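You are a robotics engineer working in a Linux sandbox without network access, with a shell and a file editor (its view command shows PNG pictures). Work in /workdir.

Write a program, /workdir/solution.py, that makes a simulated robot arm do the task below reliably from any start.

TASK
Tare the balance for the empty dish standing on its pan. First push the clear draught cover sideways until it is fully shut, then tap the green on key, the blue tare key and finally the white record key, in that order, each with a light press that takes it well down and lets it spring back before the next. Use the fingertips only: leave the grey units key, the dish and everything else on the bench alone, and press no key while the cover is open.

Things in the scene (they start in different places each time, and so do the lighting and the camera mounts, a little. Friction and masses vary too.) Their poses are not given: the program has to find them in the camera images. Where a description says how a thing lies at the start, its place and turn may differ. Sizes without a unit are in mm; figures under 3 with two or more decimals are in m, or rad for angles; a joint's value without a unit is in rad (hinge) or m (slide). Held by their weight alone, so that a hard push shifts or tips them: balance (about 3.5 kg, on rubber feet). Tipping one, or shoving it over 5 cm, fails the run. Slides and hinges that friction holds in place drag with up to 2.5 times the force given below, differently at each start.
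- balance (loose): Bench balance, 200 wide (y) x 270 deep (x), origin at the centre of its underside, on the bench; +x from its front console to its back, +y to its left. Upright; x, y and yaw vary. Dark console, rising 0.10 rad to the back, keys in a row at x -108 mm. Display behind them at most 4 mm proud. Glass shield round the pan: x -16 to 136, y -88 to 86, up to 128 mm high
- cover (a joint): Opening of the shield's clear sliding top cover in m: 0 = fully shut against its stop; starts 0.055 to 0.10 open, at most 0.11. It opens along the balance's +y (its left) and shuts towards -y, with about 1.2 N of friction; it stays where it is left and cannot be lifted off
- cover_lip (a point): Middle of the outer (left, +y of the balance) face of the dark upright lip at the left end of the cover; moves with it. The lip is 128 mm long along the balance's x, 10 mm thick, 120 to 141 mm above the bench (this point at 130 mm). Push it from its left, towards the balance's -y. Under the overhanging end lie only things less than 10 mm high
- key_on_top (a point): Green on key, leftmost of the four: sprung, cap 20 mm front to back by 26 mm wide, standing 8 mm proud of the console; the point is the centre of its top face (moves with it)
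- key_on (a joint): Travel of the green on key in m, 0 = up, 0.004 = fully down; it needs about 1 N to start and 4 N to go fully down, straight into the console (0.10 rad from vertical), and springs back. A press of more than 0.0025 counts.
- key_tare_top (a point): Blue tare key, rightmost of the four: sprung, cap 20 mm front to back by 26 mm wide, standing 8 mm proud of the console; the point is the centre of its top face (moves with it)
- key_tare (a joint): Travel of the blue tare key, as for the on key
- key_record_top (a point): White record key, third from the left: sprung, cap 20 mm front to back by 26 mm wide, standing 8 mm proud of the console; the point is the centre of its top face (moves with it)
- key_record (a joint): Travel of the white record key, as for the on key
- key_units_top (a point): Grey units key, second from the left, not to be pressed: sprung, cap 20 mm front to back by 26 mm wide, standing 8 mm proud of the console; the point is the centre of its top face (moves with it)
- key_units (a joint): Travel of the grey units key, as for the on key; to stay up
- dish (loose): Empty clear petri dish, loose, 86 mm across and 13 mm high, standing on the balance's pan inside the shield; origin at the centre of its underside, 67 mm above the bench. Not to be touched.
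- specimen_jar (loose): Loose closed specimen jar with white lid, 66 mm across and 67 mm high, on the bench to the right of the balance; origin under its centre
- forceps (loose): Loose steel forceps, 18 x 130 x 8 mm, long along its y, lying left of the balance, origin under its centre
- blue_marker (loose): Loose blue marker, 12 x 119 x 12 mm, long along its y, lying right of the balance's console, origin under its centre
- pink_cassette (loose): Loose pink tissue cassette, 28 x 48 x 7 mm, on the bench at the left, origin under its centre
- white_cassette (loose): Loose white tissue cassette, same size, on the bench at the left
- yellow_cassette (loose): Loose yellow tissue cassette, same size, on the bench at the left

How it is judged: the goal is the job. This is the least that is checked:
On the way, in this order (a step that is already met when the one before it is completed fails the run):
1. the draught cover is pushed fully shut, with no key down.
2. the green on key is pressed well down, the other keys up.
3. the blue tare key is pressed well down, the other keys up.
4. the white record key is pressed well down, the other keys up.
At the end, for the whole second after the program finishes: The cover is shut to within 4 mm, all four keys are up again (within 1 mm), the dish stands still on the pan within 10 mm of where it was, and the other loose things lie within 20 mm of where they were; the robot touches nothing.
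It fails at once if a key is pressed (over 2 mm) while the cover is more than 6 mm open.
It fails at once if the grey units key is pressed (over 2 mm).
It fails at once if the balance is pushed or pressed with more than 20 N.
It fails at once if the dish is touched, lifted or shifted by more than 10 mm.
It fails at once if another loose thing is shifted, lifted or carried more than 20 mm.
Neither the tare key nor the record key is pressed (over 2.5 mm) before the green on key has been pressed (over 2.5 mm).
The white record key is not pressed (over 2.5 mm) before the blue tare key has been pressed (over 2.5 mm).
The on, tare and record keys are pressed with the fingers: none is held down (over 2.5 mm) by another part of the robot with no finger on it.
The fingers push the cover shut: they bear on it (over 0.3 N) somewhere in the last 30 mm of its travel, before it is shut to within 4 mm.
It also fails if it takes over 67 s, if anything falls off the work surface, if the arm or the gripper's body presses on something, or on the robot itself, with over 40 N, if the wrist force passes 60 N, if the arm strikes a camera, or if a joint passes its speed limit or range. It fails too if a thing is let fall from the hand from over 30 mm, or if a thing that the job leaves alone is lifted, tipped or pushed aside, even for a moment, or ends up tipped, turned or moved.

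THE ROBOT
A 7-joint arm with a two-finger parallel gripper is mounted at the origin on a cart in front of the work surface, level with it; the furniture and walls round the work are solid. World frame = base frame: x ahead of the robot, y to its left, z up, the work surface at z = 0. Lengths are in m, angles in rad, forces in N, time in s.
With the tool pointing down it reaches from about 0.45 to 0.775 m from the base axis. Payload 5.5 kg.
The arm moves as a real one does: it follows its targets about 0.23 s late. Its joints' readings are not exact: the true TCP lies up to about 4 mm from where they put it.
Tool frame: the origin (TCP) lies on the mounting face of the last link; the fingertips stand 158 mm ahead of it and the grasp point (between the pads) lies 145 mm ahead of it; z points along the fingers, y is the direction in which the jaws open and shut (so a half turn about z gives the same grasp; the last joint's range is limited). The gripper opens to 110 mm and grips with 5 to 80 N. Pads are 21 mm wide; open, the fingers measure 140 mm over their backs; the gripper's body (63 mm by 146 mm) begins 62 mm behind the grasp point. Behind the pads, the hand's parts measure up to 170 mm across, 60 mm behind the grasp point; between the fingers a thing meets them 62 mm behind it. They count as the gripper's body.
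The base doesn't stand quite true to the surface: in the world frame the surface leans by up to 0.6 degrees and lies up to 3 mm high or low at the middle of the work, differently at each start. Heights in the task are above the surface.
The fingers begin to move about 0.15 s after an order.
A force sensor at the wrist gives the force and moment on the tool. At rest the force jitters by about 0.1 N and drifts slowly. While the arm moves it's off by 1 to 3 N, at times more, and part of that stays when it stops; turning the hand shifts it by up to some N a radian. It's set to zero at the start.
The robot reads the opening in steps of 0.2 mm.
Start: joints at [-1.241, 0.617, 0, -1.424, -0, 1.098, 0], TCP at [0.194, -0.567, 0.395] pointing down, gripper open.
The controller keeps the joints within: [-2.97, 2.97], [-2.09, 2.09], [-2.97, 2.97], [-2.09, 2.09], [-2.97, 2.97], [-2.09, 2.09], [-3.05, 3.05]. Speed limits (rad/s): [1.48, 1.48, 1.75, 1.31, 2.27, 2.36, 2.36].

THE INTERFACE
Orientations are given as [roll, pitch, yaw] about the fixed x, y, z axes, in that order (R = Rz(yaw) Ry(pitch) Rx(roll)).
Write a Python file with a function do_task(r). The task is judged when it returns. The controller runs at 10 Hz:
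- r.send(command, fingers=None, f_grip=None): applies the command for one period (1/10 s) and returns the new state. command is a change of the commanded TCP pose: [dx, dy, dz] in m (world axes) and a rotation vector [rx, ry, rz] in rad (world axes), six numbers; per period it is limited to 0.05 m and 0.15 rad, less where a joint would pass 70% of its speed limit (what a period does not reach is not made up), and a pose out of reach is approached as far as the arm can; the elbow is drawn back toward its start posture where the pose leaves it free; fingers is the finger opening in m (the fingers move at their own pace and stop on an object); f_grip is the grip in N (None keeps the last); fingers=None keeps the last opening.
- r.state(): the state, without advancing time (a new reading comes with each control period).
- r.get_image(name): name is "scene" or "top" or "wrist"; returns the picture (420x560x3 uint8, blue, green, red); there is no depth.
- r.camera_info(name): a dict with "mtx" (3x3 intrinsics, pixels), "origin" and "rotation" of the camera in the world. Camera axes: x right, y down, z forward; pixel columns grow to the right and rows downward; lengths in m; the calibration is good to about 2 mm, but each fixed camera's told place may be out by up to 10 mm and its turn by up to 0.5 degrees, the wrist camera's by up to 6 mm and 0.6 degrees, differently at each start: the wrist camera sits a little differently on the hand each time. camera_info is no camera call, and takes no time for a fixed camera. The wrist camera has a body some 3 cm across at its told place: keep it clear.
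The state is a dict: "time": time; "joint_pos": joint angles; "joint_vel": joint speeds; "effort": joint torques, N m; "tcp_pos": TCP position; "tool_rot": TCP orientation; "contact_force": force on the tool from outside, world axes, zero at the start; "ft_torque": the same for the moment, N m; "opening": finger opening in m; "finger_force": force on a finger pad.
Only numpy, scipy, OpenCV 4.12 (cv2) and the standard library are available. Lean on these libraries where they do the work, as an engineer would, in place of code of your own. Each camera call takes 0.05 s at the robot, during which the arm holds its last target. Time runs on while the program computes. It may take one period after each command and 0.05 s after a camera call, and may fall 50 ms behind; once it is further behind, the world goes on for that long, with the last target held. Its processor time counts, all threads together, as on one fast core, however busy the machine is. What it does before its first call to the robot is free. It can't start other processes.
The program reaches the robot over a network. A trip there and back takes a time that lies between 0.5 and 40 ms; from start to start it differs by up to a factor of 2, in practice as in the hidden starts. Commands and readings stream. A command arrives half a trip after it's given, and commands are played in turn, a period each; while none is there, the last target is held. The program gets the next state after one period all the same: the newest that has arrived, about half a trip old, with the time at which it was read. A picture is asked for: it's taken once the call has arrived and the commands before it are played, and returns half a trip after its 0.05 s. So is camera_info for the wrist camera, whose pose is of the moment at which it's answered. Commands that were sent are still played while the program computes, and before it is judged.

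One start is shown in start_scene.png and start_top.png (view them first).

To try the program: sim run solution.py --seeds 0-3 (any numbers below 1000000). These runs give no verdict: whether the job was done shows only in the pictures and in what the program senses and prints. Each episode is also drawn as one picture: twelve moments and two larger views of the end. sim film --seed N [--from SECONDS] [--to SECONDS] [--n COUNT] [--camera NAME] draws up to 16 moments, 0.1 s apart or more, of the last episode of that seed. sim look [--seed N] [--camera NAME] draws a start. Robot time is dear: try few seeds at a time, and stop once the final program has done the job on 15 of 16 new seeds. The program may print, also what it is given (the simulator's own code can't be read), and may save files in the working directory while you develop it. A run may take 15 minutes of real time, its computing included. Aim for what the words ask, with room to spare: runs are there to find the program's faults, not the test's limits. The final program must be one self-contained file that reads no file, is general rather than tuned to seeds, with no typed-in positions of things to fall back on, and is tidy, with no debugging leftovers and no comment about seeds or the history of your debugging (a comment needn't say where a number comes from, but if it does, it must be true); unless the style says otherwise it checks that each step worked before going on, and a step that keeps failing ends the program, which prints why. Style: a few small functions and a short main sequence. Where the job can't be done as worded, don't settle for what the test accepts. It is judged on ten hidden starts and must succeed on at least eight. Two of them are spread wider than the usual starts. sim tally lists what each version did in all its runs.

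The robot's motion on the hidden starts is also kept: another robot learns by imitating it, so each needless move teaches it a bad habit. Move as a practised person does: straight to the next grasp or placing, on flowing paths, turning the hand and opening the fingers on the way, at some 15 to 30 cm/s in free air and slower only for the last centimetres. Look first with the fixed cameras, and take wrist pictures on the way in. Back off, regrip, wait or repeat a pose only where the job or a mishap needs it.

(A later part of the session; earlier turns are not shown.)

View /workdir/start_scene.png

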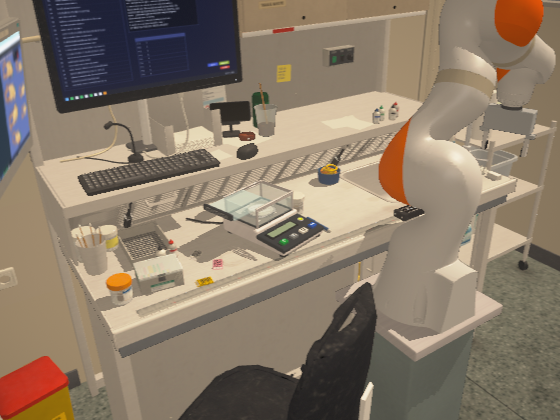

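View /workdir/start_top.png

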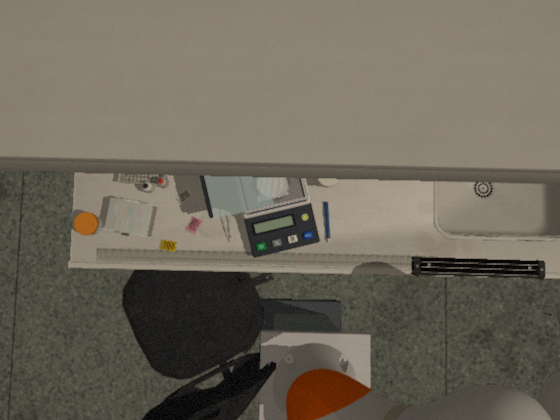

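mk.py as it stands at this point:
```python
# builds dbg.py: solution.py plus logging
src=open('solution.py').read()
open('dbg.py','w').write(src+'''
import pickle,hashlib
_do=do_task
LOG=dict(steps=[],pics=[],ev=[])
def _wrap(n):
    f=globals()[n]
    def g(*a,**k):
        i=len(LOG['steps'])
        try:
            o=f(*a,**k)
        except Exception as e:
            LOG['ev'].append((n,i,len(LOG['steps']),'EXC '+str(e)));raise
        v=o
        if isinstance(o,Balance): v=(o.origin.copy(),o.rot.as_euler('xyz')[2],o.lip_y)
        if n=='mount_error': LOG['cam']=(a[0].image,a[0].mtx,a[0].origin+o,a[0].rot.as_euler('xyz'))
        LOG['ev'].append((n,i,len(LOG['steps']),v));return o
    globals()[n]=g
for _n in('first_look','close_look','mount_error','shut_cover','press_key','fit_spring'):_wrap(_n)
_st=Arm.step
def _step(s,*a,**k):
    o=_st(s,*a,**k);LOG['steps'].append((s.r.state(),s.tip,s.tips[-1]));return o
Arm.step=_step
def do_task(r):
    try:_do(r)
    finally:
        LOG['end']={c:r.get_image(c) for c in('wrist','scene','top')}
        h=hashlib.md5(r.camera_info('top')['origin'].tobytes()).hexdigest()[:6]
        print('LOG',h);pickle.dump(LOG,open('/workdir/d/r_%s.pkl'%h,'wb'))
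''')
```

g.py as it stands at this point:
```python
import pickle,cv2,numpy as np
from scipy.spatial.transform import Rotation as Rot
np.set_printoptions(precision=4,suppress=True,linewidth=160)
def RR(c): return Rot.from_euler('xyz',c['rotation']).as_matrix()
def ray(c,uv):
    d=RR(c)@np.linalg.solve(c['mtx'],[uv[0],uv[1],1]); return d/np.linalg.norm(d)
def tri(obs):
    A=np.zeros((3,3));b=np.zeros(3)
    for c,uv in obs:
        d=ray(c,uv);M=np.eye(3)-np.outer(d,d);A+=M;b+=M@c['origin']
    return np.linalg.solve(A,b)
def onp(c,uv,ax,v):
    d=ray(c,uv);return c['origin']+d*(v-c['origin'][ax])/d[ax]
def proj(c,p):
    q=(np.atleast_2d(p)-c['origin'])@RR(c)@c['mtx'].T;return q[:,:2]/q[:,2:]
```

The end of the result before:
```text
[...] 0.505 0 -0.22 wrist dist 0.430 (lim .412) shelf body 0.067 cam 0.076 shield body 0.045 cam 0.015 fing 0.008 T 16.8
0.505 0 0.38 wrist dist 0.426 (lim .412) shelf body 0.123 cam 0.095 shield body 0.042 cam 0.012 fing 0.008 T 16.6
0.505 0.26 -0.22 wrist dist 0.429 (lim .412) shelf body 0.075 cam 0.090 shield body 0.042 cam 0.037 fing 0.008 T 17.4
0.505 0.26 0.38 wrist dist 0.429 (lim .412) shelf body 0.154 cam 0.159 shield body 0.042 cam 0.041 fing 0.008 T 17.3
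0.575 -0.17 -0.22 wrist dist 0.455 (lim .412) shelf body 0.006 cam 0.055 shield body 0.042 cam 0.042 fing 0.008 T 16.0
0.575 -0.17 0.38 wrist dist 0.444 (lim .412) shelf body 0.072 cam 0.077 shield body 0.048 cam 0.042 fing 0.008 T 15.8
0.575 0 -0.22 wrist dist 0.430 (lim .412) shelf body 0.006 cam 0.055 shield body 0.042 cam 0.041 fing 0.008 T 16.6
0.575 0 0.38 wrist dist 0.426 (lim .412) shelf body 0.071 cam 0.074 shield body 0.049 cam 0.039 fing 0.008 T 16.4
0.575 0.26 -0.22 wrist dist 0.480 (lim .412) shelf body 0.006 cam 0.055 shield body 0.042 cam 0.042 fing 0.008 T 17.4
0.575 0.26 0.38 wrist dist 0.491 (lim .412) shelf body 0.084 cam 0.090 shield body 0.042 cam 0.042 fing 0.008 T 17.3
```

```bash
cd /workdir; python3 mk.py; for s in 20 25 18; do sim run dbg.py --seeds $s; done > o.txt; python3 an.py o.txt; cp dbg.py inj.py; cat >> inj.py <<'E'
_once=set()
def _inj(n):
    f=globals()[n]
    def g(*a):
        f(*a)
        if (n,a[2:]) not in _once and a[2:] in((),('tare',)):
            _once.add((n,a[2:]));raise Failure('injected '+n)
    globals()[n]=g
_inj('shut_cover');_inj('press_key')
E
cp a.png b.png; sim run inj.py --seeds 35 > o2.txt; python3 an.py o2.txt; tail -2 o2.txt
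```

View /workdir/b.png

```bash
cd /workdir; cat solution.py
```

```text
seed 20: ran (19.19 s): {'wrist_N': 6.75, 'joint_speed': 0.36}
  pose [ 0.561  -0.0351] yaw 0.092 lip 0.169 fixed err [ -4.8 -10. ] -0.000 mount [ 2.1  0.5 -1.1]
  stop y 108.1 x 25.1 z 119.1 dF 4.1  q4min -2.05 q7 0.46 maxdt 0.18 t_shut 7.4
  top 0.8 depth 3.6..4.4 F 3.48 xy -107.7 69.0 | top 1.4 depth 3.1..3.9 F 3.43 xy -107.8 -69.0 | top 0.9 depth 3.5..4.3 F 3.81 xy -107.7 -23.0
  over grey min h 20.2
seed 25: ran (18.55 s): {'wrist_N': 6.34, 'joint_speed': 0.34}
  pose [ 0.5453 -0.127 ] yaw 0.031 lip 0.148 fixed err [-10.6  -1.1] -0.003 mount [ 3.  -3.4 -2.1]
  stop y 107.5 x 25.0 z 119.0 dF 3.0  q4min -2.05 q7 0.43 maxdt 0.17 t_shut 6.8
  top 1.1 depth 3.6..4.4 F 3.47 xy -107.7 69.0 | top 1.6 depth 3.6..4.4 F 3.28 xy -107.8 -69.0 | top 1.4 depth 3.6..4.4 F 3.69 xy -107.8 -23.0
  over grey min h 20.7
seed 18: ran (20.77 s): {'wrist_N': 7.55, 'joint_speed': 0.38}
  pose [0.5168 0.1995] yaw -0.084 lip 0.193 fixed err [-1.   7.2] -0.006 mount [ 5.5  1.1 -3.1]
  stop y 107.2 x 24.9 z 119.1 dF 3.5  q4min -2.03 q7 1.16 maxdt 0.17 t_shut 8.9
  top 1.6 depth 3.6..4.4 F 3.49 xy -107.8 69.0 | top 1.3 depth 3.6..4.4 F 3.56 xy -107.7 -69.0 | top 1.1 depth 3.2..4.0 F 3.92 xy -107.7 -23.0
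  over grey min h 21.4
seed 35: ran (34.78 s): {'wrist_N': 7.45, 'joint_speed': 0.34}
    Trying again: injected shut_cover
    Trying again: injected press_key
  pose [ 0.5471 -0.0575] yaw 0.273 lip 0.147 fixed err [-3.9 -4.1] -0.012 mount [ 3.   1.7 -1.5]
  stop y 102.5 x 24.7 z 118.9 dF 4.0  q4min -2.05 q7 0.57 maxdt 0.18 t_shut 8.8
  top -0.0 depth 3.6..4.4 F 3.66 xy -107.0 68.4 | top -0.9 depth 3.6..4.4 F 3.74 xy -107.0 -69.6 | top -0.8 depth 3.5..4.3 F 3.45 xy -107.3 -69.6 | top -0.8 depth 3.5..4.3 F 3.74 xy -107.2 -23.5
  over grey min h 19.3
seed 35 drawn, picture: /workdir/pics/film_62_35.png
1 run
```

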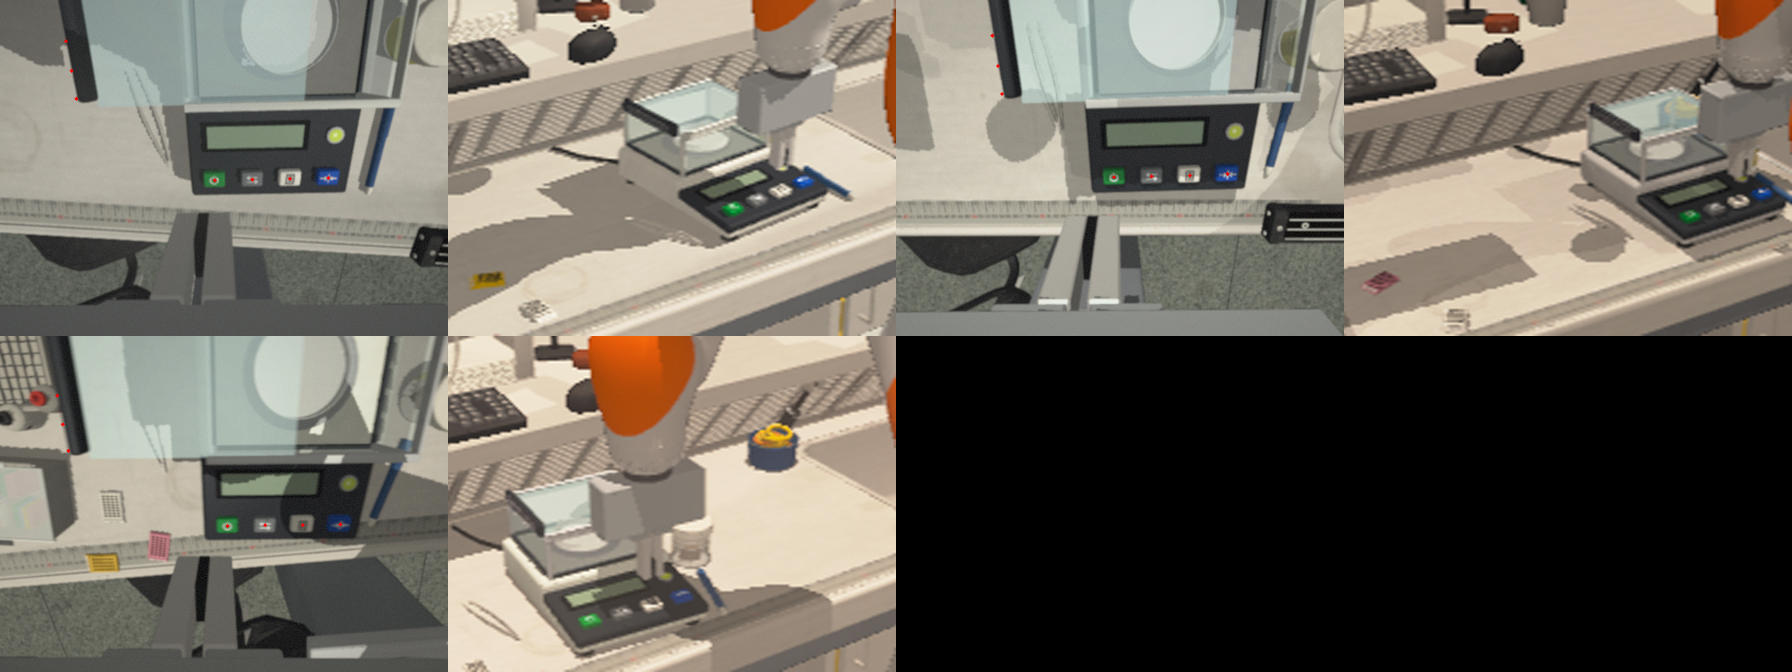

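```text
"""Tare the balance: push the draught cover shut, then tap the on, tare and record keys.

The arm is very stiff, so both contacts are made by feel: the cover is crept onto its stop,
and a key's spring serves as a depth gauge, so that the press ends just short of the bottom.
"""
from itertools import product

import cv2
import numpy as np
from scipy.interpolate import BSpline
from scipy.ndimage import map_coordinates, uniform_filter1d
from scipy.spatial.transform import Rotation as Rot, Slerp

# The robot.
DT = 0.1
EXPOSURE = 0.05
ACCEL = 0.45
TIP = np.array([0, 0, 0.158])          # fingertips in the tool frame
FINGER_HALF_X, FINGER_HALF_Y = 0.0105, 0.015   # the shut fingers
WRIST_TO_TIP = 0.284
MIN_WRIST_RADIUS = 0.43                # nearer the base the elbow runs into its limit

# The balance, in its own frame.
KEY_X, KEY_Z, KEY_HEIGHT = -0.108, 0.046, 0.008
KEY_Y = {"on": 0.069, "tare": -0.069, "record": -0.023}
KEY_SPAN = KEY_Y["on"] - KEY_Y["tare"]
KEY_PRELOAD, KEY_RATE = 1.0, 750.0     # the key's spring, N and N/m
PRESS_DEPTH, KEY_CREEP = 0.0038, 0.008
SLOPE = 0.10
KEY_UP = np.array([-np.sin(SLOPE), 0, np.cos(SLOPE)])
LIP_SHUT_Y, LIP_TOP, LIP_THICKNESS = 0.093, 0.141, 0.010
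MAX_OPENING = 0.11
PUSH_X, PUSH_Z = 0.025, 0.119          # the front part of the lip, away from the shelf
PUSH_TILT = 0.4                        # keeps the hand's body and camera back from the shelf
SHIELD_BYPASS = np.array([-0.05, 0.125, 0.124])   # off the shield's front left corner
VIEW = np.array([-0.06, 0.125, 0.22])  # from here the wrist camera sees both keys and lip

BLUE, GREEN = 0, 1                     # image channels


class Failure(Exception):
    """A step did not work."""


class Camera:
    def __init__(self, image, mtx, origin, rot):
        self.image, self.mtx, self.origin, self.rot = image, mtx, origin, rot
        self.grey = cv2.cvtColor(image, cv2.COLOR_BGR2GRAY).astype(np.float32)

    def ray(self, pixel):
        ray = self.rot.apply(np.linalg.solve(self.mtx, [*pixel, 1]))
        return ray / np.linalg.norm(ray)

    def at_height(self, pixel, z):
        ray = self.ray(pixel)
        return self.origin + ray * (z - self.origin[2]) / ray[2]

    def project(self, points):
        q = self.rot.inv().apply(points - self.origin) @ self.mtx.T
        return q[..., :2] / q[..., 2:]

    def brightness(self, points):
        return map_coordinates(self.grey, self.project(points).T[::-1], order=1, cval=255)


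class Balance:
    """The balance's pose, from the centres of its on and tare keys' tops."""

    def __init__(self, on, tare):
        left = on - tare
        self.rot = Rot.from_euler("z", np.arctan2(-left[0], left[1]))
        self.origin = (on + tare) / 2 - self.rot.apply([KEY_X, 0, KEY_Z])
        self.lip_y = LIP_SHUT_Y + MAX_OPENING
        self.height_doubt = 0.007

    def world(self, points):
        return self.origin + self.rot.apply(points)

    def key(self, name):
        return self.world([KEY_X, KEY_Y[name], KEY_Z])

    def hand(self, tilt):
        """Fingers down, leaning by tilt to the balance's back; the camera on the far side."""
        return self.rot * Rot.from_euler("y", np.pi - tilt)

    def reachable_tilt(self, wanted, tips):
        """The tilt nearest to the wanted one at which the arm reaches all these points."""
        for tilt in np.arange(wanted, -0.3, -0.01):
            wrists = np.array(tips) - self.hand(tilt).apply([0, 0, WRIST_TO_TIP])
            if np.hypot(wrists[:, 0], wrists[:, 1]).min() >= MIN_WRIST_RADIUS:
                return tilt
        raise Failure("the balance stands too near the robot")


def tip_pose(state):
    rot = Rot.from_euler("xyz", state["tool_rot"])
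    return state["tcp_pos"] + rot.apply(TIP), rot


class Arm:
    """Moves the shut fingertips; tip, rot and velocity are the commanded ones."""

    def __init__(self, r):
        self.r = r
        self.tip, self.rot = tip_pose(r.state())
        self.velocity = np.zeros(3)
        self.tips, self.forces = [], []    # as measured, one per period
        info = r.camera_info("wrist")
        self.cam_mtx = info["mtx"]
        self.cam_offset = self.rot.inv().apply(info["origin"] - self.tip)
        self.cam_rot = self.rot.inv() * Rot.from_euler("xyz", info["rotation"])

    def step(self, tip, rot=None):
        rot = self.rot if rot is None else rot
        shift = (tip - rot.apply(TIP)) - (self.tip - self.rot.apply(TIP))
        state = self.r.send(np.r_[shift, (rot * self.rot.inv()).as_rotvec()], fingers=0.0)
        self.velocity, self.tip, self.rot = (tip - self.tip) / DT, tip, rot
        self.tips.append(tip_pose(state)[0])
        self.forces.append(state["contact_force"])

    def glide(self, corners, rot=None, speed=0.25, end_speed=0.0):
        """Follows the corners, rounded off, to the last one, turning to rot on the way."""
        points = np.vstack([self.tip, *corners])
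        degree = min(2, len(points) - 1)
        knots = np.r_[[0] * degree, np.linspace(0, 1, len(points) - degree + 1), [1] * degree]
        path = BSpline(knots, points, degree)(np.linspace(0, 1, 300))
        s = np.r_[0, np.cumsum(np.linalg.norm(np.diff(path, axis=0), axis=1) + 1e-9)]
        tangent = np.gradient(path, s, axis=0)
        bend = np.linalg.norm(np.gradient(tangent, s, axis=0), axis=1)
        limit = np.minimum(speed ** 2, ACCEL / (bend + 1e-6))
        limit[0], limit[-1] = max(self.velocity @ tangent[0], 0) ** 2, end_speed ** 2
        v = np.sqrt((limit + 2 * ACCEL * np.abs(s[:, None] - s)).min(axis=1))
        t = np.r_[0, np.cumsum(2 * np.diff(s) / (v[1:] + v[:-1]))]
        turn = Slerp([0, 1], Rot.concatenate([self.rot, self.rot if rot is None else rot]))
        for time in np.linspace(0, t[-1], int(t[-1] / DT) + 2)[1:]:
            share = np.interp(time, t, s) / s[-1]
            self.step(np.array([np.interp(time, t, axis) for axis in path.T]),
                      turn(0.5 - 0.5 * np.cos(np.pi * share)))

    def settle(self):
        for _ in range(4):
            self.step(self.tip)

    def wrist_camera(self):
        """A wrist picture with the camera's pose at that moment; the arm may be moving."""
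        before = self.r.state()
        image = self.r.get_image("wrist")
        after = self.r.state()
        share = np.clip(1 - EXPOSURE / max(after["time"] - before["time"], EXPOSURE), 0, 1)
        (tip0, rot0), (tip1, rot1) = tip_pose(before), tip_pose(after)
        tip = tip0 + share * (tip1 - tip0)
        rot = Slerp([0, 1], Rot.concatenate([rot0, rot1]))(share)
        cam = Camera(image, self.cam_mtx, tip + rot.apply(self.cam_offset), rot * self.cam_rot)
        cam.origin = cam.origin + mount_error(cam, tip - rot.apply([FINGER_HALF_X, 0, 0]))
        return cam


def mount_error(cam, pad_end):
    """The camera shift that lines the black strip of the shut pads up with its known end."""
    left, top = np.round(cam.project(pad_end)).astype(int) - (25, 25)
    patch = cv2.blur(cam.grey[top:top + 75, left:left + 50], (3, 3))
    black, finger = patch[-10:].min(), np.median(patch[-10:])
    _, labels = cv2.connectedComponents((patch < (black + finger) / 2).astype(np.uint8))
    rows, cols = np.nonzero(labels == labels[-1, patch[-1].argmin()])
    if rows.min() == 0 or np.ptp(cols) > 22:   # merged with something dark behind it
        return np.zeros(3)
    ray = cam.ray((left + cols[rows < rows.min() + 5].mean(), top + rows.min() - 0.5))
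    to_pad = pad_end - cam.origin
    return to_pad - ray * (to_pad @ ray)


def key_candidates(cam, channel, level):
    """Key-sized blobs in which a channel exceeds the others by level: (top centre, excess)."""
    planes = list(cv2.split(cam.image))
    excess = cv2.subtract(planes.pop(channel), cv2.max(*planes))
    mask = (excess > level).astype(np.uint8)
    for contour in cv2.findContours(mask, cv2.RETR_EXTERNAL, cv2.CHAIN_APPROX_SIMPLE)[0]:
        x, y, w, h = cv2.boundingRect(contour)
        if min(w, h) < 4:
            continue
        m = cv2.moments(cv2.convexHull(contour))
        if m["m00"] < 8:
            continue
        centre = cam.at_height((m["m10"] / m["m00"], m["m01"] / m["m00"]), KEY_Z - KEY_HEIGHT / 2)
        length = (max(cv2.minAreaRect(contour)[1]) + 1) / cam.mtx[0, 0]
        if 0.018 < length * np.linalg.norm(centre - cam.origin) < 0.045:
            yield centre + [0, 0, KEY_HEIGHT / 2], int(excess[y:y + h, x:x + w].max())


def find_balance(cam):
    """The most vivid green and blue keys that lie as on the dark console, or None."""
    console = [[KEY_X + dx, y, KEY_Z - KEY_HEIGHT] for dx in (-0.014, 0.018)
               for y in (-0.046, 0, 0.046)]
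    for level in (22, 14, 35):
        pairs = product(key_candidates(cam, GREEN, level), key_candidates(cam, BLUE, level))
        for (on, _), (tare, _) in sorted(pairs, key=lambda p: -p[0][1] * p[1][1]):
            if abs(np.linalg.norm(on - tare) - KEY_SPAN) < 0.012 and on[1] - tare[1] > 0.09:
                balance = Balance(on, tare)
                if np.median(cam.brightness(balance.world(console))) < np.median(cam.grey):
                    return balance
    return None


def find_lip(cam, balance):
    """The y of the lip's outer face: the darkest bar along the cover's track."""
    ys = np.arange(LIP_SHUT_Y - LIP_THICKNESS, LIP_SHUT_Y + MAX_OPENING, 0.001)
    grid = [[x, y, LIP_TOP] for y in ys for x in np.linspace(0.005, 0.05, 8)]
    profile = cam.brightness(balance.world(grid)).reshape(len(ys), -1).mean(axis=1)
    darkest = uniform_filter1d(profile, 7).argmin()
    if profile[darkest] > 0.6 * np.median(profile):
        return balance.lip_y
    lighter = profile[darkest:] > (profile[darkest] + np.median(profile)) / 2
    return ys[darkest + lighter.argmax()] if lighter.any() else balance.lip_y


def first_look(r):
    for name in ("top", "scene", "top"):
        info = r.camera_info(name)
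        balance = find_balance(Camera(r.get_image(name), info["mtx"], info["origin"],
                                      Rot.from_euler("xyz", info["rotation"])))
        if balance:
            return balance
    raise Failure("the fixed cameras do not show the balance's keys")


def close_look(arm):
    for _ in range(3):
        cam = arm.wrist_camera()
        balance = find_balance(cam)
        if balance:
            balance.lip_y = find_lip(cam, balance)
            return balance
        arm.settle()
    raise Failure("the wrist camera does not show the balance's keys")


def swing_in(arm, balance):
    """Sweeps round the base and along the console to the viewpoint, still moving there."""
    entry = balance.world(VIEW - [0, 0.12, 0])
    middle = (arm.tip + entry) / 2
    middle[:2] *= (MIN_WRIST_RADIUS + 0.08) / np.hypot(*middle[:2])
    arm.glide([middle, entry, balance.world(VIEW)], balance.hand(0), speed=0.28, end_speed=0.16)


def shut_cover(arm, balance):
    """Comes down left of the lip and pushes it until the cover's stop is felt."""
    creep, doubt = 0.003, 0.004
    push = balance.rot.apply([0, -1, 0])
    stop = balance.world([PUSH_X, LIP_SHUT_Y + FINGER_HALF_Y, PUSH_Z])
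    touch_y = max(balance.lip_y, LIP_SHUT_Y + 0.02) + FINGER_HALF_Y
    corners = balance.world([[VIEW[0] + 0.03, touch_y + 0.025, 0.20],
                             [PUSH_X, touch_y + 0.025, 0.16],
                             [PUSH_X, touch_y + 0.025, PUSH_Z],
                             [PUSH_X, touch_y, PUSH_Z]])
    tilt = balance.reachable_tilt(PUSH_TILT, [stop, balance.world(SHIELD_BYPASS)])
    arm.glide(corners, balance.hand(tilt), end_speed=0.07)
    arm.glide([stop - doubt * push], speed=0.08, end_speed=creep)

    stopped = False
    while not stopped and (arm.tip - stop) @ push < 0.010:
        arm.step(arm.tip + creep * DT * push)
        drag = -np.array(arm.forces[-6:]) @ push
        speed = (arm.tips[-1] - arm.tips[-2]) @ push / DT
        stopped = drag[-1] - np.median(drag[:-1]) > 1.7 + 50 * speed   # noise grows with speed
    gap = (stop - arm.tips[-1]) @ push
    arm.step(arm.tip - 0.007 * push)
    if not stopped or gap > doubt + 0.001:
        raise Failure("the cover's stop was not felt where it should be")


def fit_spring(heights, forces):
    """The height of the key's top that best explains these readings, whatever their offset."""
    tops = np.arange(min(heights) - 0.0001, max(heights), 0.00005)
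    depth = tops[:, None] - heights
    spring = (depth > 0) * (KEY_PRELOAD + KEY_RATE * depth)
    return tops[(forces - spring).var(axis=1).argmin()]


def feel_press(arm, key, up, start):
    """Creeps from start above the expected key into it; returns its top's height, or None."""
    heights, forces, target, top = [], [], start, None
    while target > -0.012 and len(heights) < 50:
        target -= KEY_CREEP * DT
        if top is not None:
            target = max(target, top - PRESS_DEPTH)
        arm.step(key + target * up)
        height = (arm.tips[-1] - key) @ up
        if height < start + 0.002 or heights:
            heights.append(height)
            forces.append(arm.forces[-1] @ up)
        if len(heights) > 2:
            top = fit_spring(np.array(heights[-12:]), np.array(forces[-12:]))
            if top - height > PRESS_DEPTH - 0.0003 or forces[-1] - min(forces) > 6:
                break
    arm.step(arm.tip + 0.004 * up)
    if top is None:
        return None
    loads = np.array(forces[-12:]) - np.median(forces[:3])
    springy = np.sum((loads > 0.8) & (loads < 5)) >= 3 and loads.max() > 2.5
    return top if springy else None


def press_key(arm, balance, name):
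    """Arches over to a key and presses it nearly to the bottom."""
    up = balance.rot.apply(KEY_UP)
    tilt = balance.reachable_tilt(SLOPE, [balance.key(k) for k in KEY_Y])
    key = balance.key(name) + up * FINGER_HALF_X * np.sin(SLOPE - tilt)
    height = (arm.tip - key) @ up
    if height < 0.03:   # lifting off the previous key
        corners = [arm.tip + (0.024 - height) * up, key + 0.028 * up]
    else:
        corners = [balance.world(SHIELD_BYPASS), key + 0.05 * up]
    start = balance.height_doubt + 0.003
    arm.glide([*corners, key + (start + 0.006) * up, key + start * up],
              balance.hand(tilt), end_speed=KEY_CREEP)
    top = feel_press(arm, key, up, start)
    if top is None:
        raise Failure(f"the {name} key's spring was not felt")
    balance.origin, balance.height_doubt = balance.origin + top * up, 0.002


def attempt(action, arm, balance, *args):
    """Runs a step, with a fresh look before each retry; returns the balance as last seen."""
    for tries_left in (2, 1, 0):
        try:
            action(arm, balance, *args)
            return balance
        except Failure as why:
            if not tries_left:
                raise
            print(f"Trying again: {why}")
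            view = balance.world(VIEW)
            arm.glide([np.r_[arm.tip[:2], view[2]], view], balance.hand(0))
            arm.settle()
            balance = close_look(arm)


def do_task(r):
    arm = Arm(r)
    try:
        swing_in(arm, first_look(r))
        balance = attempt(shut_cover, arm, close_look(arm))
        for name in ("on", "tare", "record"):
            balance = attempt(press_key, arm, balance, name)
    except Failure as why:
        print(f"Stopping: {why}")
    arm.glide([arm.tip + [0, 0, 0.04]])
    arm.settle()
```

```bash
cd /workdir; cat > st.py <<'E'
from g import *
import glob,os,solution as SS
for f in sorted(glob.glob('d/r_*'),key=os.path.getmtime):
    L=pickle.load(open(f,'rb'));E=L['ev'];S=L['steps'];ev=lambda n:[e for e in E if e[0]==n]
    for cl,sc in zip(ev('close_look'),ev('shut_cover')):
        O,yaw,lip=cl[3];Rb=Rot.from_euler('z',yaw);b=sc[2];a=sc[1]
        A=Rb.inv().apply(np.array([s[2] for s in S])-O)*1e3;F=Rb.inv().apply([s[0]['contact_force'] for s in S])
        i=a+np.argmax((A[a:b,2]<135));seg=range(i,min(i+9,b))
        print(f[4:10],'yaw %.3f fixed %.3f stop %.1f'%(yaw,ev('first_look')[0][3][1]-yaw,A[b-1,1]),'lip+15 %.0f'%(lip*1e3+15),'lat %.3f'%(S[a][0]['time']-S[a-1][0]['time']),' '.join('%.0f:%.1f'%(A[j,1],F[j,1]-F[i,1]) for j in seg))
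print(L['ev'][-1][:3]);im,K,o,r=L['cam'];c=SS.Camera(im,K,o,Rot.from_euler('xyz',r));print(SS.find_lip(c,SS.find_balance(c)))
for j in range(ev('shut_cover')[0][2]-30,ev('shut_cover')[0][2]+2): print(A[j].round(1),F[j].round(1))
cv2.imwrite('b.png',cv2.resize(im,None,fx=2,fy=2,interpolation=2))
E
python3 st.py
```

View /workdir/b.png

```text
6cf172 yaw 0.264 fixed -0.002 stop 108.1 lip+15 176 lat 0.167 194:0.0 187:0.9 179:0.6 172:2.9 164:3.6 157:3.2 150:4.1 142:2.7 135:3.2
cfa835 yaw -0.007 fixed -0.005 stop 107.7 lip+15 164 lat 0.167 182:0.0 175:0.7 167:-0.2 160:3.1 153:2.9 145:3.7 138:2.7 131:3.0 124:1.8
17e090 yaw -0.084 fixed -0.007 stop 107.1 lip+15 186 lat 0.175 204:0.0 197:-0.7 190:-1.3 183:2.2 175:1.7 168:1.2 160:1.5 153:1.2 146:1.8
84aa24 yaw -0.081 fixed -0.015 stop 108.0 lip+15 189 lat 0.167 207:0.0 200:-0.1 192:0.3 185:2.7 177:2.9 169:3.5 162:2.7 154:2.1 147:2.5
45f6d2 yaw 0.120 fixed -0.008 stop 105.4 lip+15 166 lat 0.183 188:0.0 184:1.0 177:-0.0 170:-1.6 162:1.2 155:1.7 147:1.7 140:2.1 132:1.6
153026 yaw 0.034 fixed 0.002 stop 109.1 lip+15 211 lat 0.167 229:0.0 222:-0.4 214:-0.4 207:1.4 199:0.8 192:0.6 184:1.3 176:1.5 169:0.6
af5cc7 yaw -0.019 fixed -0.011 stop 107.7 lip+15 176 lat 0.167 198:0.0 193:-0.3 187:-0.0 179:-1.4 171:2.2 164:1.5 156:3.1 148:2.9 140:2.3
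76804e yaw 0.092 fixed -0.000 stop 108.1 lip+15 184 lat 0.183 206:0.0 202:-2.2 195:-2.7 188:-2.2 180:0.4 172:-0.3 164:0.4 156:0.4 149:-1.0
5744ac yaw 0.031 fixed -0.003 stop 107.5 lip+15 163 lat 0.167 181:0.0 174:1.0 166:0.2 159:3.6 152:3.3 144:2.3 137:2.9 130:1.9 123:1.7
9c1f3e yaw -0.084 fixed -0.006 stop 107.2 lip+15 208 lat 0.167 230:0.0 226:-1.0 219:-0.7 211:-1.0 203:2.8 196:2.5 188:3.5 180:2.0 172:3.4
02dab2 yaw 0.273 fixed -0.012 stop 102.5 lip+15 162 lat 0.183 180:0.0 174:0.1 166:-0.2 159:3.3 152:2.8 144:3.2 137:3.2 130:3.0 124:2.3
02dab2 yaw 0.272 fixed -0.012 stop 103.1 lip+15 107 lat 0.183 150:0.0 146:-1.0 139:-1.0 132:-0.6 124:-1.1 119:-1.3 115:-1.0 113:-1.3 112:-1.1
('press_key', 291, 319)
0.09200000000000001
[ 24.2 111.5 118.9] [-1.2  4.4  1. ]
[ 24.2 111.2 118.9] [-1.2  4.3  1.1]
[ 24.2 110.9 118.9] [-1.   4.8  1.1]
[ 24.2 110.6 118.9] [-1.1  4.7  0.8]
[ 24.2 110.3 118.9] [-1.1  4.6  0.7]
[ 24.2 110.  118.9] [-1.1  4.7  1. ]
[ 24.2 109.7 118.9] [-1.2  4.8  1.4]
[ 24.2 109.4 118.9] [-0.9  4.7  1.1]
[ 24.2 109.1 118.9] [-1.   4.4  1. ]
[ 24.2 108.8 118.9] [-1.   4.7  0.6]
[ 24.2 108.5 118.9] [-1.1  4.7  0.8]
[ 24.2 108.2 118.9] [-1.1  4.5  1. ]
[ 24.2 107.9 118.9] [-1.2  4.4  1.2]
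[ 24.2 107.6 118.9] [-0.8  4.6  0.8]
[ 24.2 107.3 118.9] [-0.9  4.7  0.9]
[ 24.2 107.  118.9] [-0.9  4.7  1. ]
[ 24.2 106.7 118.9] [-0.9  4.6  0.9]
[ 24.2 106.4 118.9] [-0.6  4.4  0.6]
[ 24.2 106.1 118.9] [-1.1  4.6  0.8]
[ 24.2 105.8 118.9] [-0.9  4.6  0.6]
[ 24.2 105.5 118.9] [-0.9  4.7  0.7]
[ 24.2 105.2 118.9] [-1.2  4.4  0.8]
[ 24.2 104.9 118.9] [-1.2  4.7  0.6]
[ 24.2 104.6 118.9] [-1.   4.7  0.5]
[ 24.2 104.3 118.9] [-1.4  4.8  0.2]
[ 24.2 104.  118.9] [-1.4  5.   0.2]
[ 24.2 103.7 118.9] [-1.6  4.7  0.3]
[ 24.2 103.4 118.9] [-1.4  4.8  0.3]
[ 24.2 103.2 118.9] [-1.4  7.1  0.6]
[ 24.2 103.1 118.9] [-1.3  8.7  1.4]
[ 24.4 104.1 119. ] [ 1.4  1.  -0.2]
[ 24.4 106.5 119.5] [ 1.   1.8 -0.3]
```

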